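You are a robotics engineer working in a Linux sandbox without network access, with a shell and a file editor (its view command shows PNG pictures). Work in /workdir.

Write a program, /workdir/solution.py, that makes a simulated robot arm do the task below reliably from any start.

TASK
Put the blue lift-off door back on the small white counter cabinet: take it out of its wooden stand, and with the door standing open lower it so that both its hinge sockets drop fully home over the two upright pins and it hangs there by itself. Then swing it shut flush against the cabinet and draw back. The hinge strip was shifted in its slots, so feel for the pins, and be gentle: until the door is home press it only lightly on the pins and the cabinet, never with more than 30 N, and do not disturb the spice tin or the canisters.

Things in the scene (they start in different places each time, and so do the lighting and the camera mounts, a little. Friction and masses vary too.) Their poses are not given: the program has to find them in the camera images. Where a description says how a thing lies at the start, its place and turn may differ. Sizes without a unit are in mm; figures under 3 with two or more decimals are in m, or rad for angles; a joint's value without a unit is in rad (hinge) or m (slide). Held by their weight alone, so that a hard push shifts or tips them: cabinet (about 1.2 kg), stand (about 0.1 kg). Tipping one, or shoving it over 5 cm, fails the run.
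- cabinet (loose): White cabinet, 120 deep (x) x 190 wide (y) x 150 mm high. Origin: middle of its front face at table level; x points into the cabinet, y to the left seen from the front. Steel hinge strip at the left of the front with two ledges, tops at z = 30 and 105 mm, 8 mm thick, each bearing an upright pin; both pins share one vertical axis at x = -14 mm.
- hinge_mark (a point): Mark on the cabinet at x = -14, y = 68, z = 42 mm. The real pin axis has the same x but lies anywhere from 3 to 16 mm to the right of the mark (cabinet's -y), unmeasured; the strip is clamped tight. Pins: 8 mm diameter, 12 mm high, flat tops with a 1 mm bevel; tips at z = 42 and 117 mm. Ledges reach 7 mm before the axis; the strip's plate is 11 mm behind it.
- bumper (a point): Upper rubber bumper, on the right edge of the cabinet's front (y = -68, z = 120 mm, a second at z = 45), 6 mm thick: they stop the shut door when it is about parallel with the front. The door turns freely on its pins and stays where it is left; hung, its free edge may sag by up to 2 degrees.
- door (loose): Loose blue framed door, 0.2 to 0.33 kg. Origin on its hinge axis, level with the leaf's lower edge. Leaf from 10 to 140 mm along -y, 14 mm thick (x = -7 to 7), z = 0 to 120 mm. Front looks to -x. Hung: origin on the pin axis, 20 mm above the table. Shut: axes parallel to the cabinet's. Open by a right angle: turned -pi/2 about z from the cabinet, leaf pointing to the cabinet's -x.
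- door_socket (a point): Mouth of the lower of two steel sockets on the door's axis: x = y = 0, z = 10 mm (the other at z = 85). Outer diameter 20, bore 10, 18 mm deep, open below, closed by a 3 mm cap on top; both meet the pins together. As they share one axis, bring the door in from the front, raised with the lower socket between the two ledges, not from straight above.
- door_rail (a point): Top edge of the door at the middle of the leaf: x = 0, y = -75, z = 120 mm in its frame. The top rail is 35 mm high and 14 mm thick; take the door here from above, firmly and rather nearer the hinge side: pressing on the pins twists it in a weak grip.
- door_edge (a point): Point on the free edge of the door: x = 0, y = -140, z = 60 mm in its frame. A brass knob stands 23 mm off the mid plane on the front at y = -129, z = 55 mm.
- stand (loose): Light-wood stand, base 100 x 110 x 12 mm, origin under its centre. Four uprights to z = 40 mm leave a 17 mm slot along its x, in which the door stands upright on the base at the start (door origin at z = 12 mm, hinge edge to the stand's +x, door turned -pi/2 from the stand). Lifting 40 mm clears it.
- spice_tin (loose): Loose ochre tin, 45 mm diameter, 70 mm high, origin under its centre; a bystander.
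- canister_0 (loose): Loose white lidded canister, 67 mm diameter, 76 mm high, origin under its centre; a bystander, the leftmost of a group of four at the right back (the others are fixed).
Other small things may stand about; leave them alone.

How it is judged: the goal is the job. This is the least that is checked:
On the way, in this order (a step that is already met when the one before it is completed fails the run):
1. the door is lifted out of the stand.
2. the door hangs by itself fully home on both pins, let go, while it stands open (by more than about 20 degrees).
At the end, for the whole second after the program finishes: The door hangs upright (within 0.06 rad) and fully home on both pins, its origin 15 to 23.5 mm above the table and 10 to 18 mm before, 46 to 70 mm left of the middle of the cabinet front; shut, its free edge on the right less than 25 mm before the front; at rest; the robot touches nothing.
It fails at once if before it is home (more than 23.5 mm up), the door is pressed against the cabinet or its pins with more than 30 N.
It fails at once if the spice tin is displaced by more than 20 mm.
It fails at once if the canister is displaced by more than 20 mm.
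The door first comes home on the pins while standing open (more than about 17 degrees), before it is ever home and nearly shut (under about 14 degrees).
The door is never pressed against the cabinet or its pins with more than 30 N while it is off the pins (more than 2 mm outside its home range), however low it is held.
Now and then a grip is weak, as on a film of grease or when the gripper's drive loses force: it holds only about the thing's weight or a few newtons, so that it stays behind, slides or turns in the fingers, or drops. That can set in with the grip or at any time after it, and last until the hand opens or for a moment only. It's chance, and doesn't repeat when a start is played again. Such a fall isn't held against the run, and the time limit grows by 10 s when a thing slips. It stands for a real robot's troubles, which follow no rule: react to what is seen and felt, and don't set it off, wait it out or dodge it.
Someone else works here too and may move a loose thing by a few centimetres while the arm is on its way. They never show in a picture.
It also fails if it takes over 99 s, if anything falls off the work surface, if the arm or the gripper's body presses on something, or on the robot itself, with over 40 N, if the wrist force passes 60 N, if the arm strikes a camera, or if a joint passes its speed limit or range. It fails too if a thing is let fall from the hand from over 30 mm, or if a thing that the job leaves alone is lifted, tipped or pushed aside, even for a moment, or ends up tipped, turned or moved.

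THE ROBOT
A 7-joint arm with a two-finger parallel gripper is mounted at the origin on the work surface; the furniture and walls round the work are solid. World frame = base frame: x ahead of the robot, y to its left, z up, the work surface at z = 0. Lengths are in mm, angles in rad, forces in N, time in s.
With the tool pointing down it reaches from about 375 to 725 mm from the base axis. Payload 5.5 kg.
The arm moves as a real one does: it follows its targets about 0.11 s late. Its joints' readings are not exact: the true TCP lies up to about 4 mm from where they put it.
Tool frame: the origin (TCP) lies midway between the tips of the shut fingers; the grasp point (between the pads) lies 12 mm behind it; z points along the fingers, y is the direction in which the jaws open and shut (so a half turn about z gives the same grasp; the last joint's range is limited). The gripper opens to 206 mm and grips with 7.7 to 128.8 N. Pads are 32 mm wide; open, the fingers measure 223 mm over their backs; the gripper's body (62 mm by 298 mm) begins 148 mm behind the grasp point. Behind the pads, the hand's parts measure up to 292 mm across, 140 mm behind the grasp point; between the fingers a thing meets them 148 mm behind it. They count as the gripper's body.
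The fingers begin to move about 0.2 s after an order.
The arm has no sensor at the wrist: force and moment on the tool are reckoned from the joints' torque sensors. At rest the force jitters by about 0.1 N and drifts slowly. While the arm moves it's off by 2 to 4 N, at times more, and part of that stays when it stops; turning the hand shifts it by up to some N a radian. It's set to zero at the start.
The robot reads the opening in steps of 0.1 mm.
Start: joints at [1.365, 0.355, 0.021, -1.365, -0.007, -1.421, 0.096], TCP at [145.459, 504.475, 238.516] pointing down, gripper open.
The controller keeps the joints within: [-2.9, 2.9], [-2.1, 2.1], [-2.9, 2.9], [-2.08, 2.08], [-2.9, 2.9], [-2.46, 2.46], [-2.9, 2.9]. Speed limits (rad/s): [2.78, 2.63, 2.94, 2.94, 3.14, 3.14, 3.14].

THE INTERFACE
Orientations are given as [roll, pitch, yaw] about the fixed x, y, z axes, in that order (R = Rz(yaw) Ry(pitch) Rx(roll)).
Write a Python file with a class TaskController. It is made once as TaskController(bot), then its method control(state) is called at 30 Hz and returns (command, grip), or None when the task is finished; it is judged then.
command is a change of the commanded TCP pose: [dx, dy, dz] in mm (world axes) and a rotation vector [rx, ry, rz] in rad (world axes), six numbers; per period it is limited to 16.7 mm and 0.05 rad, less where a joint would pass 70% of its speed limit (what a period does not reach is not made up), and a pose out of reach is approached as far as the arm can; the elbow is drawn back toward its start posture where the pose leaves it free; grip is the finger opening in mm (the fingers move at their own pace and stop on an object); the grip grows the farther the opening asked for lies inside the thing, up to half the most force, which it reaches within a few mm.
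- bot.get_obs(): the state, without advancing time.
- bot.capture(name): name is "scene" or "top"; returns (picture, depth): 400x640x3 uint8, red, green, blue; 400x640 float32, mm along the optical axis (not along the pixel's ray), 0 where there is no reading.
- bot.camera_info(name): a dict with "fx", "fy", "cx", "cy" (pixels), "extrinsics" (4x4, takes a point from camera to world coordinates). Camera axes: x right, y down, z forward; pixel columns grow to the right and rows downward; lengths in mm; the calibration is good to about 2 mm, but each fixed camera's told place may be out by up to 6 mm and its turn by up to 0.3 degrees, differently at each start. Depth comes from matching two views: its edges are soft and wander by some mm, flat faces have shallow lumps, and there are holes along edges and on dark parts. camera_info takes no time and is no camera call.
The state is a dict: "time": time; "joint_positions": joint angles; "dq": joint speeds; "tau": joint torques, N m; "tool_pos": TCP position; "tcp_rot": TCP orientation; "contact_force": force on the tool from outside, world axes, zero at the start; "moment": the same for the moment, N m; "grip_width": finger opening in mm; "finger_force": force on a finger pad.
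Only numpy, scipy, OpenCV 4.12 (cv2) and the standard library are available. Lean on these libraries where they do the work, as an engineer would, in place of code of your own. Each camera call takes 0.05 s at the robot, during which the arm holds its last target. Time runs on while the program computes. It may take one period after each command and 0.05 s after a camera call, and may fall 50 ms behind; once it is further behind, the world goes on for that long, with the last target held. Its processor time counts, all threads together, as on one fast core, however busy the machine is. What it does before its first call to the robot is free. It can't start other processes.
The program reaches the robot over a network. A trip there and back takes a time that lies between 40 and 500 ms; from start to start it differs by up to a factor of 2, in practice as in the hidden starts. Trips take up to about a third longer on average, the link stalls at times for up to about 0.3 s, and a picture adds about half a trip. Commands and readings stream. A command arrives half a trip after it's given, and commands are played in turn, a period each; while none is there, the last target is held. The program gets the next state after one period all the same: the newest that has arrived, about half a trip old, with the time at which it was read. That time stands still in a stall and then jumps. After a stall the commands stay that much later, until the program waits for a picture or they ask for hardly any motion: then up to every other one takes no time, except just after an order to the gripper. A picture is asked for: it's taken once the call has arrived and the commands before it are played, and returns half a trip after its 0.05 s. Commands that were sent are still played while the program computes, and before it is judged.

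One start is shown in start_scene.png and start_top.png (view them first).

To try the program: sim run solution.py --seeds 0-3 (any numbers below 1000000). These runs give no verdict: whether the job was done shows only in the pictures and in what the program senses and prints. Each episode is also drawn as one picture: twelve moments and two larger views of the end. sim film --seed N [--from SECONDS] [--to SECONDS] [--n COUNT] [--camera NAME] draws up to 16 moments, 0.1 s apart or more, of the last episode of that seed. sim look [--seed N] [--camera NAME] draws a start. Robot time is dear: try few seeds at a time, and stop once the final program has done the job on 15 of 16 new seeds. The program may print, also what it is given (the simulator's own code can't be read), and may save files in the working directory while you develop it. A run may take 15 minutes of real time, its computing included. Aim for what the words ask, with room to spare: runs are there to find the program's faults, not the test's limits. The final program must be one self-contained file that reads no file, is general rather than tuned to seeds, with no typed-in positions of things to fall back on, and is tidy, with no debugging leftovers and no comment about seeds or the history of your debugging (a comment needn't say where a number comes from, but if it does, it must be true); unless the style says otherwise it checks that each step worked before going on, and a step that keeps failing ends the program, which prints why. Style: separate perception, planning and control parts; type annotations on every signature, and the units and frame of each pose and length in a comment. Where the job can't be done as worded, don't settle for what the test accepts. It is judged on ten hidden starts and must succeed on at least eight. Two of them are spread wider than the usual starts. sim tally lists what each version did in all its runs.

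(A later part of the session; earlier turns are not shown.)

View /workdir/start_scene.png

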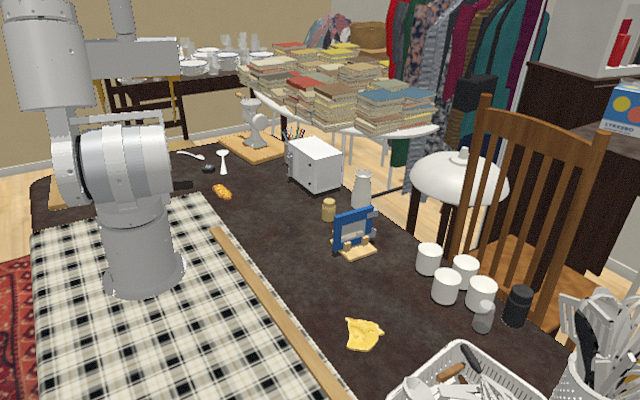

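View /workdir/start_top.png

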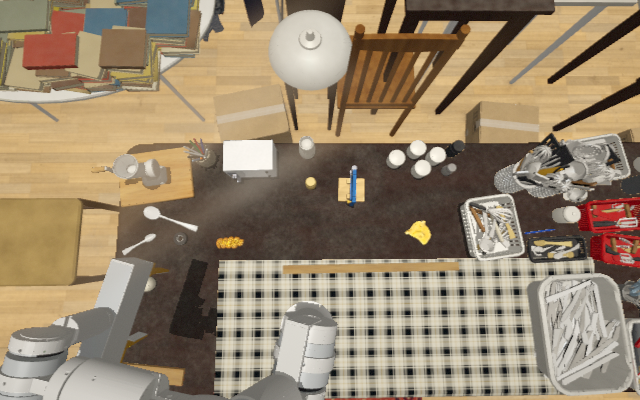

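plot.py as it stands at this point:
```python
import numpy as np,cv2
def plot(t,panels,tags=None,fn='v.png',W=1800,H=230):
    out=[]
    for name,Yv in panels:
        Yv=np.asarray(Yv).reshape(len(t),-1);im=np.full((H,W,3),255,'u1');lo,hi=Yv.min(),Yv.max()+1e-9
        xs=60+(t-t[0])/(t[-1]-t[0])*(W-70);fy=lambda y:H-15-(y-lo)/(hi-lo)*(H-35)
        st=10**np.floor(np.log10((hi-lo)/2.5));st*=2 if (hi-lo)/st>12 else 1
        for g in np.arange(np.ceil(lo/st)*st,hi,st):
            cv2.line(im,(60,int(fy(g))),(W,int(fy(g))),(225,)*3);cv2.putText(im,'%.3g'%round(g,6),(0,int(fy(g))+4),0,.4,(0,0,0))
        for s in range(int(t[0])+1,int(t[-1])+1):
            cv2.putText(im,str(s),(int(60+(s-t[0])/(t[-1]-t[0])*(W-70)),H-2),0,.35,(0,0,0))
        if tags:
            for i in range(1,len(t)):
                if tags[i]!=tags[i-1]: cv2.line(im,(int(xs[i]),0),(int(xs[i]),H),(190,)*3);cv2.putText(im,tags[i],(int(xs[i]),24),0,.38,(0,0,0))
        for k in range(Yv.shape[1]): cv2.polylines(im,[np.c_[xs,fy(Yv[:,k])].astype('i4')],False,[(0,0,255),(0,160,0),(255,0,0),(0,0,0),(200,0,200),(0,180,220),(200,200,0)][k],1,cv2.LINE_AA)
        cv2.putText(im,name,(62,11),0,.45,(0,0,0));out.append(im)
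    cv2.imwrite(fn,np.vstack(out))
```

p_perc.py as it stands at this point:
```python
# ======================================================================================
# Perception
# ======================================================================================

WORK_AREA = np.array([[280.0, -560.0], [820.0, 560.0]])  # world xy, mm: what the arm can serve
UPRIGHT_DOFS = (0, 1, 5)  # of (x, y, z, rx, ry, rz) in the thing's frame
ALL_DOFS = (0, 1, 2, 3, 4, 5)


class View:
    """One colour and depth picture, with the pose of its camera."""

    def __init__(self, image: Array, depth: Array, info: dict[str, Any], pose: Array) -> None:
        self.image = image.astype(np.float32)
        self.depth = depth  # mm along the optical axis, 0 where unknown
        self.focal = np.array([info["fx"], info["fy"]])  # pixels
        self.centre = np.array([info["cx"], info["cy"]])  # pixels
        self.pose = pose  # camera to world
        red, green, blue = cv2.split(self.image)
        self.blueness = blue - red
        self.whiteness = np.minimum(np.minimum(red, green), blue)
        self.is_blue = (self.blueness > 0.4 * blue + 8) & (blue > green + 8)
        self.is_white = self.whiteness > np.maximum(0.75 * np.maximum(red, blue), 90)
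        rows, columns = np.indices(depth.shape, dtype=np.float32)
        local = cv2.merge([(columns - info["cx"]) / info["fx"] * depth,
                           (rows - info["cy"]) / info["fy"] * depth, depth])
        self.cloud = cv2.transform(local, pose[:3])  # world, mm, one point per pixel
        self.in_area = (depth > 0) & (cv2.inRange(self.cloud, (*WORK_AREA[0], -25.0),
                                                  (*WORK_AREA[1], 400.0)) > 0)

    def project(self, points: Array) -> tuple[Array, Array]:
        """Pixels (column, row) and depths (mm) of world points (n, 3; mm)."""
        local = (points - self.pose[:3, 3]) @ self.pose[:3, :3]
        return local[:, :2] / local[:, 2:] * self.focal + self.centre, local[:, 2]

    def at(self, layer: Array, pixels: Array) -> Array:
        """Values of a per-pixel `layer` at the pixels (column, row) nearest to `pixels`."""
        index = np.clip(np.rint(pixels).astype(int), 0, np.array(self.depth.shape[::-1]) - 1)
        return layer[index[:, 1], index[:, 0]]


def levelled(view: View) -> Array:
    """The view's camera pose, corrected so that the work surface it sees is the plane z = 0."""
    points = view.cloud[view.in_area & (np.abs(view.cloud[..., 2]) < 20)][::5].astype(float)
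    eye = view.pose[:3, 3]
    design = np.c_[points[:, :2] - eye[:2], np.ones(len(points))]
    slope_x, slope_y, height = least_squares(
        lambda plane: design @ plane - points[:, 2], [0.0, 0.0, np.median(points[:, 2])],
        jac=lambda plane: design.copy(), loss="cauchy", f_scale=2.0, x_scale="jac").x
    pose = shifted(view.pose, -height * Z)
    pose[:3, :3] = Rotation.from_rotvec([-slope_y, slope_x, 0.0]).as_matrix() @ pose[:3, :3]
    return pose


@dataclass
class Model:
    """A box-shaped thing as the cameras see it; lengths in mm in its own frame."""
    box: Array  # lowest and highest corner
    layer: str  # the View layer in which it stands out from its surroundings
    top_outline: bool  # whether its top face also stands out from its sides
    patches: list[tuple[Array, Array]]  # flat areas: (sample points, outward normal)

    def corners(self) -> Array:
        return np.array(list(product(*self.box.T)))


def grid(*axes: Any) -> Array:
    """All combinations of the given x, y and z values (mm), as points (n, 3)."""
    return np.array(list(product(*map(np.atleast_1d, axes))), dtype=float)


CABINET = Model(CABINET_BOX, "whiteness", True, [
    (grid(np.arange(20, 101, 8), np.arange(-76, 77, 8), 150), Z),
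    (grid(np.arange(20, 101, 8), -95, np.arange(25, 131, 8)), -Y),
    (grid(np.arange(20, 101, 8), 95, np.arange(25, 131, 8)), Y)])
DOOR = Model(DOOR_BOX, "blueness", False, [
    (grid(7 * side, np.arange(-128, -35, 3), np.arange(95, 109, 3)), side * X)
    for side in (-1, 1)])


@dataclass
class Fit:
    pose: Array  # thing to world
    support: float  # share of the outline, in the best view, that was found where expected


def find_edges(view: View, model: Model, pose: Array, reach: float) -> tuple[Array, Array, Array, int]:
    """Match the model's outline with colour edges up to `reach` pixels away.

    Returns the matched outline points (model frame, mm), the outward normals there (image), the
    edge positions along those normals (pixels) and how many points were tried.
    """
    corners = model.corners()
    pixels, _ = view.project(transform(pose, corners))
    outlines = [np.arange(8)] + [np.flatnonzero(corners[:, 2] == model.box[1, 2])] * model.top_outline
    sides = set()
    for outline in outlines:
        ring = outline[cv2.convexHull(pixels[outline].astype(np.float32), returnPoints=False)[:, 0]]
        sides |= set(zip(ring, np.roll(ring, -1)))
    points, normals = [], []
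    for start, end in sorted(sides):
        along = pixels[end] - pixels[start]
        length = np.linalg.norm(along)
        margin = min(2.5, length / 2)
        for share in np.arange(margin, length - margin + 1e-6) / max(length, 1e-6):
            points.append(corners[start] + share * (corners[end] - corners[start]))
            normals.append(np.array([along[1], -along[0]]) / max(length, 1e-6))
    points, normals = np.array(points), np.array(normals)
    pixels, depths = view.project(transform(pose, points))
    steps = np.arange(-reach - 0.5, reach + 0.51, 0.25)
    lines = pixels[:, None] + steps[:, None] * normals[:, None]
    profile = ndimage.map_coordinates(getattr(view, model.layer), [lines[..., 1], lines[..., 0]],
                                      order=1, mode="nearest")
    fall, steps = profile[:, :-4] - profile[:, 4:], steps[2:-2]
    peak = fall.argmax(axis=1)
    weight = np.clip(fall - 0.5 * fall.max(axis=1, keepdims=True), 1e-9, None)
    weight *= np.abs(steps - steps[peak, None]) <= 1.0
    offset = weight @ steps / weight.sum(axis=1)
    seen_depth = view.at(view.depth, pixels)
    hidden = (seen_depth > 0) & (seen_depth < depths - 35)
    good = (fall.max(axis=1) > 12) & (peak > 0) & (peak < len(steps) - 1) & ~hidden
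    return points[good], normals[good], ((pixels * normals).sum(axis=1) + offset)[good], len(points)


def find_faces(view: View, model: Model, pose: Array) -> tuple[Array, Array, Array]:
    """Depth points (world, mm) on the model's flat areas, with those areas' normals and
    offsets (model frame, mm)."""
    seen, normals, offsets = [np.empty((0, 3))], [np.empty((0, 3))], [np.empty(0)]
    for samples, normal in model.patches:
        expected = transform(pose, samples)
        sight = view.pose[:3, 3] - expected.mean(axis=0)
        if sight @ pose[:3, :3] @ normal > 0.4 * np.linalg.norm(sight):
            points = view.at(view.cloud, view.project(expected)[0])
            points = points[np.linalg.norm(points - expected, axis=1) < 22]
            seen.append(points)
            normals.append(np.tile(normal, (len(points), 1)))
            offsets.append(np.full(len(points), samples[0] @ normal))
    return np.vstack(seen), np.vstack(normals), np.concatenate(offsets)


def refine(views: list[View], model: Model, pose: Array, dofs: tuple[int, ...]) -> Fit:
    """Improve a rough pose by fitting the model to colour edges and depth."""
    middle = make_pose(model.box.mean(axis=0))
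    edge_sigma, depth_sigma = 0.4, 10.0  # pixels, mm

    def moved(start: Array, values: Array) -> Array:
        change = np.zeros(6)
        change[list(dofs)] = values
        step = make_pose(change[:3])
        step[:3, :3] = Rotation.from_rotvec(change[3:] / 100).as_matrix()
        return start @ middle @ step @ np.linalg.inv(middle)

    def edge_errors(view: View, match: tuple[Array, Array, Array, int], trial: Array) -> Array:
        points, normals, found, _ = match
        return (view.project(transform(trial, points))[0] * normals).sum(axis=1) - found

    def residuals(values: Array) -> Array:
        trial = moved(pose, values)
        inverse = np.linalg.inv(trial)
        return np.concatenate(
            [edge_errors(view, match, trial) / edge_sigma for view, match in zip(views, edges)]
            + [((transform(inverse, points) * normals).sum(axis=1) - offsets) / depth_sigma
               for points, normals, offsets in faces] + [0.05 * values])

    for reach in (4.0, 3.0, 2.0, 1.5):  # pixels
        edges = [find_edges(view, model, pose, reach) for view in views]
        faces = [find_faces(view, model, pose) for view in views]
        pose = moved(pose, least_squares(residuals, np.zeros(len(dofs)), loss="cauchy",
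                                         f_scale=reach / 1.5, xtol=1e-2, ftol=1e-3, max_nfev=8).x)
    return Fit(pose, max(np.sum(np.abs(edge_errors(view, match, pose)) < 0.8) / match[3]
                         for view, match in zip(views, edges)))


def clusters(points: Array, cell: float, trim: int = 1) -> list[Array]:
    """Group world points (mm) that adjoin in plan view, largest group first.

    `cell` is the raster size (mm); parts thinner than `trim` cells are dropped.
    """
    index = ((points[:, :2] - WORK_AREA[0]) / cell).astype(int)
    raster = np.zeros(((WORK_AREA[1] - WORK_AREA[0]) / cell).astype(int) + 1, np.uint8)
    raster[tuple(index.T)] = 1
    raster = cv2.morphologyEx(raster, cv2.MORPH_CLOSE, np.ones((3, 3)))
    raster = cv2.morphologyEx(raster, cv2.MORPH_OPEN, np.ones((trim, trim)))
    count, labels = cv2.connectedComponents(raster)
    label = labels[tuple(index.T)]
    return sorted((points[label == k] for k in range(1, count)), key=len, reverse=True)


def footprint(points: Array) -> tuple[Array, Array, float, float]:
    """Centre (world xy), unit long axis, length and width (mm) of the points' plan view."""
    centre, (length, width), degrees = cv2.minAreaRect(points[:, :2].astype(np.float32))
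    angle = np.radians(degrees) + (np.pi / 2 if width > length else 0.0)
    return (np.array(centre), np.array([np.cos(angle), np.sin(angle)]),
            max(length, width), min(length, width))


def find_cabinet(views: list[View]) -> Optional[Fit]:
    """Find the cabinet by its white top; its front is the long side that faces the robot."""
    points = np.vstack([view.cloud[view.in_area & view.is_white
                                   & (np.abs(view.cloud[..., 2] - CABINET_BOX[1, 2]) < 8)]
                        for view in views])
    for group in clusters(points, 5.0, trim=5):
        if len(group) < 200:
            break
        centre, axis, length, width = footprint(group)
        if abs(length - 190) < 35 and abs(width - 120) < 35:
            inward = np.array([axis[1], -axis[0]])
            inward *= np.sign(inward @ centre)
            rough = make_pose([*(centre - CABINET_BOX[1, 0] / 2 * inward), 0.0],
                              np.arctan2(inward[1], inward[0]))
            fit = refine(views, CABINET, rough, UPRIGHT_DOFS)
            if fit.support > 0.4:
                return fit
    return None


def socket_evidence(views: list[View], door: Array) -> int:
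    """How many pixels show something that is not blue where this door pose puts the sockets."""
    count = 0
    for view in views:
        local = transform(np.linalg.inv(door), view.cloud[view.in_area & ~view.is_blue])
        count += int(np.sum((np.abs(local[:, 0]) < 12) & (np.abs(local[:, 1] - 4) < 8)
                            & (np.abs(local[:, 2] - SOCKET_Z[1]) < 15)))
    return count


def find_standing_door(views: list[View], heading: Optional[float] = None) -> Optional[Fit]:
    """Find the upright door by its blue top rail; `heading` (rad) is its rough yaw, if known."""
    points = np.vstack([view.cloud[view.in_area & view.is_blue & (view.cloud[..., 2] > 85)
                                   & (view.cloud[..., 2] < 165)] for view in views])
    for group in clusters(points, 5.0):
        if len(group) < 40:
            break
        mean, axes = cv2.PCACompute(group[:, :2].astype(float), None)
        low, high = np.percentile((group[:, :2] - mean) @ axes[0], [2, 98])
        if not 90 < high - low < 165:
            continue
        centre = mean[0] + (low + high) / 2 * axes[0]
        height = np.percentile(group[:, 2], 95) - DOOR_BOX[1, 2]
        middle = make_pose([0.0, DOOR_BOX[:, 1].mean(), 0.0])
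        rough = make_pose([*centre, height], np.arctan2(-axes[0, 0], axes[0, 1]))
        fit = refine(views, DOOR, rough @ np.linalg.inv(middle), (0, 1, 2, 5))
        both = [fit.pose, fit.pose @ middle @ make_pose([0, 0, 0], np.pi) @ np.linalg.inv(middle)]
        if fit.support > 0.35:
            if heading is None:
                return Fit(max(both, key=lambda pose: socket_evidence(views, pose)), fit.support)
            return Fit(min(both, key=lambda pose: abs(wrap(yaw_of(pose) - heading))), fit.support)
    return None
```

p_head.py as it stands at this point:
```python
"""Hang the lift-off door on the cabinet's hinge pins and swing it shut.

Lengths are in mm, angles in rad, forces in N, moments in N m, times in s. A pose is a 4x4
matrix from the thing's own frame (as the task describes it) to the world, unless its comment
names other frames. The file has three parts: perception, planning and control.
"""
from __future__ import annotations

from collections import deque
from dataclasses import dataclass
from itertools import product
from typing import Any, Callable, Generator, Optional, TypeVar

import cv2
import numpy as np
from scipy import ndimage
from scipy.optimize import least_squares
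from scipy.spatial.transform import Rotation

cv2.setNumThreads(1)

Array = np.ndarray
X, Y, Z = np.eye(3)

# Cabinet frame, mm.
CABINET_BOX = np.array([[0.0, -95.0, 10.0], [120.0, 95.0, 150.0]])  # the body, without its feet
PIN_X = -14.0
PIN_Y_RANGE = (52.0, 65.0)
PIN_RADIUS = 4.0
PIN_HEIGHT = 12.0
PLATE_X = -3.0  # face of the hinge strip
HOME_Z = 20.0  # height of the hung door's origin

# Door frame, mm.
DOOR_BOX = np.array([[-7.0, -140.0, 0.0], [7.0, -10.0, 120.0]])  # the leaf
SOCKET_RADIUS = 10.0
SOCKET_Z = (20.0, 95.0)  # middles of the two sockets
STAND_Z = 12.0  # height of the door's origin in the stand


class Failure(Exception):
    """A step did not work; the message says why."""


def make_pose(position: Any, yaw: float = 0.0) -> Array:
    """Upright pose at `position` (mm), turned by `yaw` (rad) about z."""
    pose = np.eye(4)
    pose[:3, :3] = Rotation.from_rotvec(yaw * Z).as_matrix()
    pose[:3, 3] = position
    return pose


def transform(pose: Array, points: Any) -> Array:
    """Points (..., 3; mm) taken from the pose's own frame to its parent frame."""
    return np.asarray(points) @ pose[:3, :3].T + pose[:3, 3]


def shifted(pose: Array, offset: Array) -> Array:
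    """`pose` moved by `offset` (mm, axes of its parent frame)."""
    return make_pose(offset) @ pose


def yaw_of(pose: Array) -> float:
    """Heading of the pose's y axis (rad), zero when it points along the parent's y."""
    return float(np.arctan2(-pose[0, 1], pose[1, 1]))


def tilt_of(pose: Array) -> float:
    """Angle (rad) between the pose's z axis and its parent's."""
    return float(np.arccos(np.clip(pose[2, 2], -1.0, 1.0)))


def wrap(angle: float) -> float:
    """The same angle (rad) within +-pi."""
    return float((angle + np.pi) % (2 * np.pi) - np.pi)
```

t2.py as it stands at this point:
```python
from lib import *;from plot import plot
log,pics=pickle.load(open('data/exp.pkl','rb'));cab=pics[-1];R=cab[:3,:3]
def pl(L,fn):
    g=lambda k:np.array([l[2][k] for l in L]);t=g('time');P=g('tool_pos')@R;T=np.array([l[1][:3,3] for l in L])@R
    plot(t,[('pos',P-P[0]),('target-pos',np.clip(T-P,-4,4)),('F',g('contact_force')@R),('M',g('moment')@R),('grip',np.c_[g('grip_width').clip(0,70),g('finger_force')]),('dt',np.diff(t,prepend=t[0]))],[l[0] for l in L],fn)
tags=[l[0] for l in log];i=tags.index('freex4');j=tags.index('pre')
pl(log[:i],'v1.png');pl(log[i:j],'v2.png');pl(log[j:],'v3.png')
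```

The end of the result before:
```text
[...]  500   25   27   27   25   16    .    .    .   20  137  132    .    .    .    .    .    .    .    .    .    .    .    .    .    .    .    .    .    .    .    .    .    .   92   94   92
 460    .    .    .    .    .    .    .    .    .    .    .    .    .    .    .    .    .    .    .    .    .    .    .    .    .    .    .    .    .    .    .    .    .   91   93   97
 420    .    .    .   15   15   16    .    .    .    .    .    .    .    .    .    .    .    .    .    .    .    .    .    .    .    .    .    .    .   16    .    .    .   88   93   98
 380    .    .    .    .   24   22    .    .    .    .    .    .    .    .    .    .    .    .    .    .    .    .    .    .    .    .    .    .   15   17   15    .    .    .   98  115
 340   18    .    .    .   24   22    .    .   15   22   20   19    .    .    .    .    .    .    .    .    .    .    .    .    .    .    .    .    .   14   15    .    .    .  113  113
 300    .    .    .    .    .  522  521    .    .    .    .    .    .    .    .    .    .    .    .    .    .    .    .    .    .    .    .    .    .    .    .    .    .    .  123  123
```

```bash
cd /workdir; python3 - <<'E'
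s=open('p_perc.py').read()
s=s.replace('''    top_outline: bool ''','''    colour: str  # the View mask that holds its pixels
    top_outline: bool ''')
s=s.replace('"whiteness", True','"whiteness", "is_white", True').replace('"blueness", False','"blueness", "is_blue", False')
s=s.replace('''            points = view.at(view.cloud, view.project(expected)[0])
            points = points[np.linalg.norm(points - expected, axis=1) < 22]
''','''            pixels, _ = view.project(expected)
            points = view.at(view.cloud, pixels)
            points = points[view.at(getattr(view, model.colour), pixels)
                            & (np.linalg.norm(points - expected, axis=1) < 22)]
''')
s+='''def find_held_door(views: list[View], expected: Array) -> Optional[Fit]:
    """Find the door between the fingers, where it may have slid or turned in its own plane."""
    fit = refine(views, DOOR, expected, (0, 1, 2, 3))
    if fit.support > 0.6:
        return fit
    local = transform(np.linalg.inv(expected),
                      np.vstack([view.cloud[view.in_area & view.is_blue] for view in views]))
    local = local[(np.abs(local[:, 0]) < 18) & (np.linalg.norm(local - DOOR_MIDDLE, axis=1) < 170)]
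    if len(local) < 100:
        return None
    centre, _, degrees = cv2.minAreaRect(local[:, 1:].astype(np.float32))
    in_plane = make_pose([0.0, *centre])
    in_plane[:3, :3] = Rotation.from_rotvec(wrap(4 * np.radians(degrees)) / 4 * X).as_matrix()
    other = refine(views, DOOR, expected @ in_plane @ make_pose(-DOOR_MIDDLE), (0, 1, 2, 3))
    best = max(fit, other, key=lambda candidate: candidate.support)
    return best if best.support > 0.4 else None


def find_clutter(views: list[View], cabinet: Array, door: Array) -> Array:
    """World points (mm) on everything that stands about, bar the cabinet, door and robot."""
    found = []
    for view in views:
        step = cv2.morphologyEx(view.depth, cv2.MORPH_GRADIENT, np.ones((5, 5)))
        height = view.cloud[..., 2]
        found.append(view.cloud[view.in_area & (step < 50) & (height > 16) & (height < 180)])
    points = np.vstack(found)
    for pose, box, margin in ((cabinet, CABINET_BOX, 32.0), (door, DOOR_BOX, 32.0)):
        local = transform(np.linalg.inv(pose), points)[:, :2]
        points = points[np.any((local < box[0, :2] - margin) | (local > box[1, :2] + margin), axis=1)]
    return points


class Cameras:
    """The two fixed cameras, levelled on the work surface and brought into agreement."""

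    def __init__(self, bot: Any) -> None:
        self.bot = bot
        self.poses: dict[str, Array] = {}  # camera to world

    def look(self, *names: str) -> list[View]:
        return [View(*self.bot.capture(name), self.bot.camera_info(name), self.poses[name])
                for name in names]

    def calibrate(self) -> None:
        """Level both cameras, then shift them until they see the cabinet in the same place."""
        places = {}
        for name in ("top", "scene"):
            shot, info = self.bot.capture(name), self.bot.camera_info(name)
            self.poses[name] = levelled(View(*shot, info, info["extrinsics"]))
            fit = find_cabinet([View(*shot, info, self.poses[name])])
            if fit is not None:
                places[name] = fit.pose[:3, 3]
        if len(places) == 2 and np.linalg.norm(places["top"] - places["scene"]) < 22:
            agreed = 0.6 * places["top"] + 0.4 * places["scene"]
            for name, place in places.items():
                self.poses[name] = shifted(self.poses[name], agreed - place)


'''
s=s.replace("middle = make_pose([0.0, DOOR_BOX[:, 1].mean(), 0.0])","middle = make_pose(DOOR_MIDDLE * [1, 1, 0])")
open('p_perc.py','w').write(s)
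s=open('p_head.py').read()
s=s.replace("SOCKET_RADIUS =","DOOR_MIDDLE = DOOR_BOX.mean(axis=0)\nSOCKET_RADIUS =")
open('p_head.py','w').write(s)
E
cat > p_plan.py <<'E'
# ======================================================================================
# Planning
# ======================================================================================

TOOL_DOWN = np.diag([1.0, -1.0, -1.0, 1.0])
# Tool to door. The long pads cover the top rail and reach on below it, so that a door which
# slides in a weak grip meets the table while it is still between them.
GRASP = make_pose([0.0, -58.0, 60.0], np.pi / 2) @ TOOL_DOWN
FINGERS_HALF = np.array([16.0, 9.5])  # half the shut fingertips' section along tool x and y, mm
HOVER_Z = 190.0  # world height of the TCP at which the fingers clear door and cabinet, mm
MIN_REACH = 390.0  # least distance of the TCP from the base axis that is planned for, mm
PIN_Y = float(np.mean(PIN_Y_RANGE))  # cabinet frame, mm
TOUCH_GAP = SOCKET_RADIUS + PIN_RADIUS  # between the axes when a socket touches a pin's side, mm
FEEL_Z = HOME_Z + PIN_HEIGHT / 2  # door height with the sockets' mouths beside the pins, mm
OVER_Z = HOME_Z + PIN_HEIGHT + 9.0  # door height with the sockets clear above the pins, mm
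STANDOFF = np.array([-65.0, 40.0, FEEL_Z])  # where the carried door stops, cabinet frame, mm
PUSH_RADIUS = 85.0  # from the hinge to where the fingers push the door shut, mm
PUSH_Z = 108.0  # world height of the TCP while pushing, mm


class HeightMap:
    """Height (mm) of the tallest thing within `margin` (mm) of each place on the work surface."""
    CELL = 5.0  # mm

    def __init__(self, points: Array, margin: float) -> None:
        self.shape = ((WORK_AREA[1] - WORK_AREA[0]) / self.CELL).astype(int) + 1
        heights = np.zeros(self.shape, np.float32)
        np.maximum.at(heights, self.cells(points), points[:, 2].astype(np.float32))
        size = 2 * round(margin / self.CELL) + 1
        self.heights = cv2.dilate(cv2.medianBlur(heights, 3),
                                  cv2.getStructuringElement(cv2.MORPH_ELLIPSE, (size, size)))

    def cells(self, points: Array) -> tuple[Array, ...]:
        index = ((points[:, :2] - WORK_AREA[0]) / self.CELL).astype(int)
        return tuple(np.clip(index, 0, self.shape - 1).T)

    def under_door(self, door: Array) -> float:
        """Greatest height (mm) along the length of a door at this pose."""
        return float(self.heights[self.cells(transform(door, grid(0, np.linspace(-130, 0, 9), 0)))].max())


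def door_at(cabinet: Array, origin: Any, opening: float) -> Array:
    """Pose of the door with its origin at `origin` (cabinet frame, mm), `opening` rad open."""
    return cabinet @ make_pose(origin, -opening)


def choose_opening(cabinet: Array, clutter: Array) -> float:
    """The widest opening (rad), up to a right angle, that keeps door and hand off the clutter."""
    heights = HeightMap(clutter, 35.0)
    openings = np.radians([90.0, 75.0, 60.0])

    def hindrance(opening: float) -> float:
        hung = door_at(cabinet, [PIN_X, PIN_Y_RANGE[1] + 10, HOME_Z], opening)
        waiting = door_at(cabinet, STANDOFF, opening)
        too_near = np.linalg.norm((waiting @ GRASP)[:2, 3]) < MIN_REACH - 10
        return max(heights.under_door(hung), heights.under_door(waiting), FEEL_Z) + 20.0 * too_near

    return float(min(openings, key=hindrance))


def plan_carry(start: Array, goal: Array, cabinet: Array, clutter: Array, least_z: float) -> list[Array]:
    """Door poses from above `start` to above `goal`, along the lowest of a few curved routes.

    The door leaves the place where it starts no lower than `least_z` (mm).
    """
    lid = transform(cabinet, grid(np.arange(0, 121, 4), np.arange(-95, 96, 4), CABINET_BOX[1, 2]))
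    heights = HeightMap(np.vstack([clutter, lid]), 35.0)
    share = np.linspace(0.0, 1.0, 41)[:, None]
    yaws = yaw_of(start) + share[:, 0] * wrap(yaw_of(goal) - yaw_of(start))
    first, last = (start @ GRASP)[:2, 3], (goal @ GRASP)[:2, 3]
    reach = min(MIN_REACH, np.linalg.norm(first), np.linalg.norm(last))
    routes = []
    for pull_first, pull_last in product((0.0, 100.0, 200.0, 300.0), (0.0, 70.0, 140.0)):
        tcp = ((1 - share) ** 3 * first + 3 * (1 - share) ** 2 * share * (first - pull_first * X[:2])
               + 3 * (1 - share) * share ** 2 * (last - pull_last * cabinet[:2, 0]) + share ** 3 * last)
        tcp *= np.maximum(1.0, reach / np.linalg.norm(tcp, axis=1, keepdims=True))
        poses = [make_pose([*xy, 0.0], yaw) @ make_pose(-GRASP[:3, 3] * [1, 1, 0])
                 for xy, yaw in zip(tcp, yaws)]
        needed = np.array([heights.under_door(pose) + 12.0 for pose in poses])
        leaving = np.linalg.norm(tcp - first, axis=1) < 160
        needed = np.maximum(needed, np.where(leaving, least_z, goal[2, 3]))
        travelled = np.r_[0.0, np.cumsum(np.linalg.norm(np.diff(tcp, axis=0), axis=1))]
        ramped = np.max(needed - 0.4 * np.abs(travelled - travelled[:, None]), axis=1)
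        routes.append((travelled[-1] + 6.0 * ramped.max(),
                       [shifted(pose, height * Z) for pose, height in zip(poses, ramped)]))
    return min(routes, key=lambda route: route[0])[1]


def pin_between(side: Array, front: Array) -> Array:
    """The pin's axis (cabinet xy, mm) from where the socket's axis stood when it touched the pin
    from the right (`side`) and from the `front`."""
    chord = (side - front)[:2]
    half = np.linalg.norm(chord) / 2
    if not 6.0 < half < TOUCH_GAP - 1.0 or chord[0] < 0 or chord[1] > 0:
        raise Failure("the two touches do not fit a pin")
    across = np.array([-chord[1], chord[0]]) / (2 * half)
    return (side + front)[:2] / 2 + across * np.sqrt(TOUCH_GAP ** 2 - half ** 2)


def pusher_at(hinge: Array, opening: float, gap: float) -> Array:
    """Tool pose with the shut fingers `gap` mm before the front of a door `opening` rad open.

    `hinge` is the pose of the shut door. The hand keeps its jaws parallel to the cabinet's front.
    """
    extent = FINGERS_HALF @ np.abs([np.cos(opening), np.sin(opening)])
    place = transform(hinge @ make_pose([0, 0, 0], -opening),
                      [DOOR_BOX[0, 0] - extent - gap, -PUSH_RADIUS, 0.0])
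    return make_pose([*place[:2], PUSH_Z], yaw_of(hinge)) @ TOOL_DOWN


E
cat > p_ctl.py <<'E'
# ======================================================================================
# Control
# ======================================================================================

PERIOD = 1.0 / 30.0  # s
LEVER = 0.32  # from the point the moment is reckoned about down to the fingertips and sockets, m
GIVE = 0.15  # how far the joints' readings run on against a side force, mm per N
TOUCH_FORCE = 1.3  # side force that counts as a touch, N
BUMP_FORCE = 4.0  # side force that stops a move which should be free, N
PRESS_FORCE = 6.0  # upward force that ends a lowering, N

Result = TypeVar("Result")
Steps = Generator[None, None, Result]  # yields once per control period
Guard = Callable[[], bool]


class Arm:
    """Motion and touch primitives. They change `target` and `opening`, a period at a time."""

    def __init__(self) -> None:
        self.target = np.eye(4)  # commanded tool pose
        self.pose = np.eye(4)  # measured tool pose
        self.opening = 0.0  # commanded finger opening, mm
        self.state: dict[str, Any] = {}
        self.stale = False  # no new reading came this period
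        self.loads: deque[Array] = deque(maxlen=5)  # recent raw forces, world axes, N
        self.zero = np.zeros(3)

    def update(self, state: dict[str, Any]) -> None:
        self.pose = make_pose(state["tool_pos"])
        self.pose[:3, :3] = Rotation.from_euler("xyz", state["tcp_rot"]).as_matrix()
        if not self.state:
            self.target, self.opening = self.pose.copy(), float(state["grip_width"])
        self.stale = state["time"] == self.state.get("time")
        self.state = state
        # The moment is far quieter than the force, so side forces are taken from it.
        self.loads.append(np.cross(Z, state["moment"]) / LEVER + state["contact_force"][2] * Z)

    @property
    def force(self) -> Array:
        """Force on the tool since the last `tare` (world axes, N)."""
        return self.loads[-1] - self.zero

    def tare(self) -> None:
        self.zero = np.mean(self.loads, axis=0)

    def wait(self, seconds: float) -> Steps[None]:
        for _ in range(round(seconds / PERIOD)):
            yield

    def settle(self, tolerance: float = 1.2) -> Steps[None]:
        """Wait until the tool has stayed within `tolerance` (mm) of its target for a moment."""
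        calm = 0
        for _ in range(round(2.0 / PERIOD)):
            error = np.linalg.norm(self.pose[:3, 3] - self.target[:3, 3])
            calm = calm + (not self.stale) if error < tolerance else 0
            if calm >= 6:
                return
            yield
        if error > 5.0:
            self.target = self.pose.copy()
            raise Failure(f"the arm stopped {error:.0f} mm short of its target")

    def move(self, waypoints: list[Array], speed: float, guard: Optional[Guard] = None) -> Steps[bool]:
        """Go smoothly through tool poses at up to `speed` (mm/s); False if `guard` stopped it."""
        poses = np.array([self.target, *waypoints])
        turns = Rotation.from_matrix(poses[:, :3, :3])
        lengths = np.maximum(np.linalg.norm(np.diff(poses[:, :3, 3], axis=0), axis=1),
                             speed / 1.0 * (turns[1:] * turns[:-1].inv()).magnitude())
        travelled = np.r_[0.0, np.cumsum(lengths + 1e-6)]
        duration = max(np.pi / 2 * travelled[-1] / speed, np.sqrt(travelled[-1] / 120.0), 0.2)
        phase = np.linspace(0.0, np.pi, int(duration / PERIOD) + 2)[1:]
        along = np.minimum((1 - np.cos(phase)) / 2 * travelled[-1], travelled[-1])
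        places = make_interp_spline(travelled, poses[:, :3, 3], k=1)(along)
        for place, turn in zip(places, Slerp(travelled, turns)(along).as_matrix()):
            if guard is not None and guard():
                return False
            self.target = make_pose(place)
            self.target[:3, :3] = turn
            yield
        return True

    def move_freely(self, waypoints: list[Array], speed: float, limit: float = BUMP_FORCE) -> Steps[None]:
        """A move that should meet nothing; it fails on a side force over `limit` (N), or twice
        that upward or downward."""
        self.tare()

        def bumped() -> bool:
            return bool(np.linalg.norm(self.force * [1.0, 1.0, 0.5]) > limit)

        if not (yield from self.move(waypoints, speed, bumped)):
            self.target = shifted(self.pose, 2.0 * self.force / np.linalg.norm(self.force))
            force = self.force.round(1)
            yield from self.wait(0.5)
            raise Failure(f"met something on the way, force {force} N")

    def creep(self, direction: Array, distance: float, speed: float, guard: Guard) -> Steps[bool]:
        """Advance along a unit world `direction` by up to `distance` (mm) at `speed` (mm/s), and
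        only while readings come in; True as soon as `guard` holds."""
        for _ in range(round(distance / (speed * PERIOD))):
            while self.stale:
                yield
            if guard():
                return True
            self.target = shifted(self.target, speed * PERIOD * direction)
            yield
        for _ in range(round(0.4 / PERIOD)):
            if guard():
                return True
            yield
        return False

    def touch(self, direction: Array, distance: float, speed: float = 5.0) -> Steps[Optional[Array]]:
        """Feel along a level unit world `direction` and ease off at the first contact.

        Returns the tool pose at which the contact just begins, or None if there was none.
        """
        self.tare()
        if not (yield from self.creep(direction, distance, speed,
                                      lambda: -self.force @ direction > TOUCH_FORCE)):
            return None
        lead = (self.target - self.pose)[:3, 3] @ direction
        self.target = shifted(self.target, -(lead + 3.0) * direction)
        contacts = []
        for _ in range(round(0.6 / PERIOD)):
            push = -self.force @ direction
            if push > 0.8 * TOUCH_FORCE:
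                contacts.append(shifted(self.pose, -GIVE * push * direction))
            yield
        return max(contacts, key=lambda pose: pose[:3, 3] @ direction)

    def set_fingers(self, opening: float, speed: Optional[float] = None) -> Steps[None]:
        """Bring the fingers to `opening` (mm), at `speed` (mm/s) if given, and let them stop."""
        if speed is not None:
            count = int(abs(opening - self.opening) / (speed * PERIOD)) + 1
            for self.opening in np.linspace(self.opening, opening, count):
                yield
        self.opening = opening
        until = self.state["time"] + 0.55
        widths: deque[float] = deque(maxlen=4)
        while self.state["time"] < until or np.ptp(widths) > 0.3:
            widths.append(self.state["grip_width"])
            yield


class Job:
    """The task, step by step. Each step checks its result and raises Failure otherwise."""

    def __init__(self, cameras: Cameras, arm: Arm) -> None:
        self.cameras = cameras
        self.arm = arm
        self.cabinet = np.eye(4)  # as last seen
        self.door = np.eye(4)  # as last seen
        self.clutter = np.empty((0, 3))  # world points, mm
        self.opening = np.pi / 2  # how far the door stands open while it is hung, rad
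        self.eye_offset = np.zeros(3)  # from where the cameras put a thing to where the arm does, mm

    def say(self, text: str) -> None:
        print(f"{self.arm.state['time']:5.1f} s: {text}")

    def run(self) -> Steps[None]:
        try:
            yield from self.survey()
            yield from self.grasp_door()
            yield from self.carry_door()
            yield from self.hang_door()
            yield from self.let_go()
            yield from self.shut_door()
            self.say("done: the door hangs on its pins, shut")
        except Failure as failure:
            self.say(f"giving up: {failure}")
        yield from self.arm.wait(0.3)

    def survey(self) -> Steps[None]:
        """Find the cabinet, the door and the clutter while the arm is out of the way."""
        for _ in range(3):
            self.cameras.calibrate()
            views = self.cameras.look("top", "scene")
            cabinet, door = find_cabinet(views), find_standing_door(views)
            yield
            if cabinet is not None and door is not None:
                self.cabinet, self.door = cabinet.pose, door.pose
                self.clutter = find_clutter(views, self.cabinet, self.door)
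                return
        raise Failure("cannot find the " + ("cabinet" if cabinet is None else "door"))

    def held_door(self, tool: Optional[Array] = None) -> Array:
        """Pose of the door, by the arm's readings, if it sits in the hand as it was grasped."""
        return (self.arm.pose if tool is None else tool) @ np.linalg.inv(GRASP)

    def in_cabinet(self, door: Array) -> Array:
        """The middle of the door's hinge axis in the cabinet's frame, less its own height (mm)."""
        height = np.mean(SOCKET_Z) * Z
        return transform(np.linalg.inv(self.cabinet) @ door, height) - height - self.cabinet[:3, :3].T @ self.eye_offset

    def tool_at(self, origin: Any) -> Array:
        """Tool pose that holds the open door's origin at `origin` (cabinet frame, mm)."""
        return shifted(door_at(self.cabinet, origin, self.opening), self.eye_offset) @ GRASP

    def grasp_door(self) -> Steps[None]:
        arm = self.arm
        arm.opening = 50.0
        for _ in range(4):
            above = self.door @ GRASP
            above[2, 3] = HOVER_Z
            yield from arm.move_freely([above], 350.0, 10.0)
            yield from arm.settle(4.0)
            views = self.cameras.look("top", "scene")
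            fit = find_standing_door(views, yaw_of(self.door))
            if fit is None:
                continue
            moved = np.linalg.norm((fit.pose @ GRASP - above)[:2, 3])
            fit.pose[2, 3] = STAND_Z
            self.door = refine(views, DOOR, fit.pose, UPRIGHT_DOFS).pose
            self.say(f"door {self.door[:3,3].round(1)} {yaw_of(self.door):.3f} moved {moved:.1f}")
            if moved < 8.0:
                break
        else:
            raise Failure("cannot get over the door")
        grasp = self.door @ GRASP
        yield from arm.move_freely([shifted(grasp, 90.0 * Z), grasp], 130.0, 5.0)
        yield from arm.settle()
        arm.opening = 32.0
        yield from arm.set_fingers(11.0, 25.0)
        yield from arm.set_fingers(0.0)
        if abs(arm.state["grip_width"] - 14.0) > 2.5:
            raise Failure("the fingers did not close on the door's rail")
        yield from arm.move_freely([shifted(grasp, 12.0 * Z)], 40.0, 6.0)
        yield from arm.settle(2.0)
        self.check_hold()

    def check_hold(self) -> None:
        views = self.cameras.look("scene")
        expected = self.held_door()
        fit = find_held_door(views, shifted(expected, -self.eye_offset))
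        cabinet = find_cabinet(views)
        if fit is None:
            raise Failure("the door is not in the hand")
        offset = transform(expected, DOOR_MIDDLE) - transform(fit.pose, DOOR_MIDDLE)
        turn = Rotation.from_matrix(expected[:3, :3].T @ fit.pose[:3, :3]).as_rotvec()[0]
        self.say(f"hold off {offset.round(1)} turn {turn:.3f} sup {fit.support:.2f} w {self.arm.state['grip_width']:.1f} f {self.arm.state['finger_force']:.0f}"
                 f" cab {None if cabinet is None else (np.linalg.inv(self.cabinet) @ cabinet.pose)[:2,3].round(1)}")
        if abs(turn) > 0.04 or abs(offset[2]) > 6:
            raise Failure("the door has slipped")
        self.eye_offset = offset * [1, 1, 0]
        self.door = fit.pose
        if cabinet is not None:
            self.cabinet = cabinet.pose
        self.views = views

    def carry_door(self) -> Steps[None]:
        arm = self.arm
        self.clutter = np.vstack([self.clutter, find_clutter(self.views, self.cabinet, self.door)])
        self.opening = choose_opening(self.cabinet, self.clutter)
        goal = self.tool_at(STANDOFF)
        route = plan_carry(self.held_door(arm.target), self.held_door(goal), self.cabinet, self.clutter, STAND_Z + 40.0)
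        self.say(f"opening {self.opening:.2f} route z {[int(p[2,3]) for p in route[::4]]}")
        yield from arm.move_freely([route[0] @ GRASP], 120.0, 6.0)
        yield from arm.move_freely([pose @ GRASP for pose in route[1:]] + [goal], 280.0, 7.0)
        yield from arm.settle()
        self.check_hold()

    def feel_for_pins(self) -> Steps[Array]:
        """Touch the pins with the sockets from the right and from the front; returns their axis
        (cabinet xy, mm)."""
        arm = self.arm
        inward, left = self.cabinet[:3, 0], self.cabinet[:3, 1]
        lane_x, start_y = PIN_X - 4.5, PIN_Y_RANGE[0] - TOUCH_GAP - 5.0
        yield from arm.move_freely([self.tool_at([lane_x - 8.0, start_y, FEEL_Z])], 70.0)
        yield from arm.move_freely([self.tool_at([lane_x, start_y, FEEL_Z])], 15.0)
        yield from arm.settle()
        contact = yield from arm.touch(left, np.ptp(PIN_Y_RANGE) + 14.0)
        if contact is None:
            raise Failure("felt no pin from the side")
        side = self.in_cabinet(self.held_door(contact))
        front_x = PIN_X - TOUCH_GAP - 6.0
        yield from arm.move_freely([self.tool_at([front_x, side[1] - 2.0, FEEL_Z]),
                                    self.tool_at([front_x, side[1] + 13.0, FEEL_Z])], 40.0)
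        yield from arm.settle()
        contact = yield from arm.touch(inward, 13.0)
        if contact is None:
            raise Failure("felt no pin from the front")
        front = self.in_cabinet(self.held_door(contact))
        self.say(f"side {side.round(1)} front {front.round(1)}")
        return pin_between(side, front)

    def lower_onto(self, pin: Array) -> Steps[float]:
        """Lower the door from above the pins' axis (cabinet xy, mm), yielding sideways to them;
        returns the height (mm) at which its origin stopped."""
        arm = self.arm
        yield from arm.move_freely([self.tool_at([*pin, OVER_Z])], 30.0)
        yield from arm.settle()
        arm.tare()
        lean = self.cabinet[:3, :3] @ make_pose([0, 0, 0], -self.opening)[:3, 1] * -GRASP[1, 3] / 1000

        def pressed() -> bool:
            door = self.in_cabinet(self.held_door())
            if door[2] > HOME_Z + PIN_HEIGHT + 3.0:
                arm.zero += 0.15 * arm.force * (abs(arm.force[2]) < 2.5)
                correction = 0.02 * self.cabinet[:3, :2] @ (pin - door[:2])
            else:
                side = arm.force * [1, 1, 0] - arm.force[2] * lean / LEVER
                correction = 0.025 * side * max(0.0, 1.0 - 0.7 / (np.linalg.norm(side) + 1e-9))
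            arm.target = shifted(arm.target, correction)
            return bool(arm.force[2] > PRESS_FORCE)

        hit = yield from arm.creep(-Z, OVER_Z - HOME_Z + 5.0, 5.0, pressed)
        self.say(f"lowered {hit} {self.in_cabinet(self.held_door()).round(1)} F {arm.force.round(1)}")
        arm.target[2, 3] = arm.pose[2, 3] + 0.5
        return float(self.held_door()[2, 3])

    def hang_door(self) -> Steps[None]:
        arm = self.arm
        pin = yield from self.feel_for_pins()
        self.say(f"pin {pin.round(1)}")
        yield from arm.move_freely([self.tool_at([pin[0] - TOUCH_GAP - 4.0, pin[1], OVER_Z])], 40.0)
        for offset in ((0, 0), (0, 1.8), (0, -1.8), (-1.8, 0), (1.2, 0)):
            height = yield from self.lower_onto(pin + offset)
            if height < HOME_Z + 5.0:
                self.hinge = shifted(door_at(self.cabinet, self.in_cabinet(self.held_door()), 0.0), self.eye_offset)
                return
            yield from arm.move([shifted(arm.target, 6.0 * Z)], 30.0)
            yield from arm.settle()
        raise Failure("the sockets would not go over the pins")

    def let_go(self) -> Steps[None]:
        arm = self.arm
        yield from arm.wait(0.3)
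        yield from arm.set_fingers(36.0)
        above = arm.target.copy()
        above[2, 3] = HOVER_Z - 25.0
        yield from arm.move_freely([above], 150.0, 5.0)
        arm.opening = 0.0
        yield from arm.settle(4.0)
        views = self.cameras.look("scene")
        fit = find_standing_door(views, yaw_of(self.hinge) - self.opening)
        if fit is None:
            raise Failure("the door does not hang")
        self.say(f"hung {(np.linalg.inv(self.hinge) @ shifted(fit.pose, self.eye_offset))[:3,3].round(1)} z {fit.pose[2,3]:.1f} {yaw_of(self.hinge) - yaw_of(fit.pose):.3f}")
        self.opening = wrap(yaw_of(self.hinge) - yaw_of(fit.pose))

    def shut_door(self) -> Steps[None]:
        arm = self.arm
        start = pusher_at(self.hinge, self.opening, 18.0)
        yield from arm.move_freely([shifted(start, (arm.target[2, 3] - PUSH_Z) * Z)], 150.0)
        yield from arm.move_freely([start], 150.0)
        arc = [pusher_at(self.hinge, opening, 0.0) for opening in np.linspace(self.opening, 0.13, 16)]
        yield from arm.move_freely(arc, 60.0)
        yield from arm.settle(2.0)
        contact = yield from arm.touch(self.hinge[:3, 0], 20.0, 6.0)
        self.say(f"shut {None if contact is None else (np.linalg.inv(pusher_at(self.hinge,0,0)) @ contact)[:3,3].round(1)}")
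        back = pusher_at(self.hinge, 0.0, 45.0)
        yield from arm.move([back, shifted(back, 130.0 * Z)], 200.0)
        yield from arm.settle(4.0)
        views = self.cameras.look("top", "scene")
        fit = refine(views, DOOR, shifted(self.hinge, -self.eye_offset), UPRIGHT_DOFS)
        cab = find_cabinet(views).pose
        self.say(f"end {(np.linalg.inv(cab) @ fit.pose)[:3,3].round(1)} {yaw_of(cab) - yaw_of(fit.pose):.3f} sup {fit.support:.2f}")


class TaskController:
    """Runs the job and turns the arm's target into one command per period."""

    def __init__(self, bot: Any) -> None:
        self.arm = Arm()
        self.job = Job(Cameras(bot), self.arm)
        self.steps = self.job.run()
        self.sent: Optional[Array] = None  # tool pose that the commands so far add up to

    def control(self, state: dict[str, Any]) -> Optional[tuple[Array, float]]:
        self.arm.update(state)
        before = self.arm.target.copy()
        try:
            next(self.steps)
        except StopIteration:
            return None
        after = self.arm.target
        turn = Rotation.from_matrix(after[:3, :3] @ before[:3, :3].T).as_rotvec()
        return np.r_[after[:3, 3] - before[:3, 3], turn], float(self.arm.opening)
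E
sed -i 's/^from scipy.spatial.transform import Rotation/from scipy.spatial.transform import Rotation, Slerp/; s/^from scipy.optimize/from scipy.interpolate import make_interp_spline\nfrom scipy.optimize/' p_head.py
cat > p_dev.py <<'E'


import pickle as _pk
_Base=TaskController
class _Bot:
    def __init__(s,b,o): s.b=b;s.o=o
    def capture(s,n):
        r=s.b.capture(n);s.o.pics.append((n,r,s.b.camera_info(n),s.o.job.cameras.poses.get(n),s.o.arm.pose.copy(),s.o.arm.state['time']));return r
    def __getattr__(s,k): return getattr(s.b,k)
class TaskController(_Base):
    def __init__(s,bot):
        s.pics=[];s.log=[];super().__init__(_Bot(bot,s));s.key='%.2f'%bot.camera_info('top')['extrinsics'][0][3];print('key',s.key)
    def dump(s): _pk.dump((s.log,s.pics,s.job.cabinet),open('data/run_%s.pkl'%s.key,'wb'))
    def control(s,st):
        try: r=super().control(st)
        except Exception: s.dump();raise
        g=s.steps;n=[]
        while g is not None and hasattr(g,'gi_yieldfrom'): n.append(g.__name__);g=g.gi_yieldfrom
        s.log.append((n[-1][:6] if n else '',s.arm.target.copy(),st,s.arm.force.copy()))
        if r is None or (st['time']>97 and not hasattr(s,'dd')): s.dd=1;s.dump()
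        return r
E
cat > mk.sh <<'E'
cat p_head.py p_perc.py p_plan.py p_ctl.py > solution.py; cat solution.py p_dev.py > dev.py
E
cat > pl.py <<'E'
import sys,pickle,numpy as np
from plot import plot
log,pics,cab=pickle.load(open(f'data/run_{sys.argv[1]}.pkl','rb'));R=cab[:3,:3]
a,b=map(float,sys.argv[2:4]);L=[l for l in log if a<=l[2]['time']<=b]
g=lambda k:np.array([l[2][k] for l in L]);t=g('time');P=g('tool_pos')@R;T=np.array([l[1][:3,3] for l in L])@R
plot(t,[('pos',P-P[0]),('z',P[:,2]-60),('target-pos',np.clip(T-P,-4,4)),('force',np.array([l[3] for l in L])@R),('F',g('contact_force')@R),('grip',np.c_[g('grip_width').clip(0,70),g('finger_force')])],[l[0] for l in L],'v.png')
E
sh mk.sh; sim run dev.py --seeds 0-2
```

```text
seed 0: ran (33.72 s, 0.1 s of it while the program computed)
  peaks (forces smoothed over 0.04 s; joint_speed as a share of its limit): {'wrist_N': 13.5, 'joint_speed': 0.3}
  printed:
    key 343.76
      4.2 s: door [ 571.3 -113.3   12. ] -1.252 moved 1.1
      9.1 s: hold off [-3.3  3.   1.9] turn 0.015 sup 0.72 w 13.1 f 64 cab None
      9.1 s: opening 1.57 route z [52, 52, 52, 52, 52, 34, 25, 25, 25, 25, 25]
     12.6 s: hold off [-1.9 -0.9  1.4] turn 0.013 sup 0.86 w 13.1 f 64 cab [-0.3  0. ]
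     22.6 s: side [-18.7  50.7  26.2] front [-28.2  64.1  26.5]
     22.6 s: pin [-14.2  64. ]
     29.5 s: lowered True [-13.9  63.8  19.9] F [ 0.3 -1.7  7.4]
     31.6 s: giving up: the door does not hang
seed 1: ran (41.51 s, 0.07 s of it while the program computed)
  peaks (forces smoothed over 0.04 s; joint_speed as a share of its limit): {'wrist_N': 5.61, 'joint_speed': 0.21}
  printed:
    key 343.53
      2.9 s: door [610.5 375.8  12. ] -1.075 moved 0.2
      7.8 s: hold off [ 1.5  0.4 -0.1] turn 0.001 sup 0.68 w 13.1 f 63 cab [ 0. -0.]
      7.8 s: opening 1.57 route z [52, 52, 52, 52, 29, 26, 26, 26, 26, 26, 26]
     12.6 s: hold off [-0.2  0.3  1.3] turn -0.003 sup 0.79 w 13.1 f 63 cab None
     21.5 s: side [-18.4  43.7  26.5] front [-25.5  57.2  26.2]
     21.5 s: pin [-11.6  55.9]
     28.4 s: lowered True [-11.7  55.8  18.2] F [-1.7  1.2  6.1]
     30.6 s: hung [-2.5  1.1  0. ] z 18.2 1.540
     37.9 s: shut [-4.5 -4.2 -0.4]
     39.4 s: end [-11.7  53.3  18.2] 0.026 sup 0.92
     39.4 s: done: the door hangs on its pins, shut
seed 2: ran (42.74 s, 0.15 s of it while the program computed)
  peaks (forces smoothed over 0.04 s; joint_speed as a share of its limit): {'wrist_N': 14.19, 'joint_speed': 0.28}; upsets: ['cabinet was moved 19 mm at 12.2 s']
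  printed:
    key 329.81
      4.4 s: door [643.8 -89.2  12. ] -1.478 moved 1.1
      9.3 s: hold off [-1.5 -0.8  1.4] turn -0.000 sup 0.60 w 13.1 f 64 cab [0.  0.3]
      9.3 s: opening 1.57 route z [52, 52, 52, 38, 25, 25, 25, 28, 30, 28, 25]
     14.4 s: hold off [ 2.9  0.  -1.5] turn 0.003 sup 0.82 w 13.1 f 64 cab [17.9 -5.9]
     22.4 s: side [-18.5  38.8  26.3] front [-29.3  51.9  26.2]
     22.4 s: pin [-15.3  52.4]
     28.8 s: lowered True [-15.4  53.1  20.2] F [-0.  -0.7  7.9]
     31.1 s: hung [ 1.8  7.9 -2.3] z 18.0 1.493
     39.0 s: shut [-3.1 -4.2 -0.3]
     40.6 s: end [-13.1  50.8  20.2] 0.018 sup 0.90
     40.6 s: done: the door hangs on its pins, shut
seed 0 drawn, picture: /workdir/pics/film_8_0.png
seed 1 drawn, picture: /workdir/pics/film_8_1.png
seed 2 drawn, picture: /workdir/pics/film_8_2.png
3 run
```

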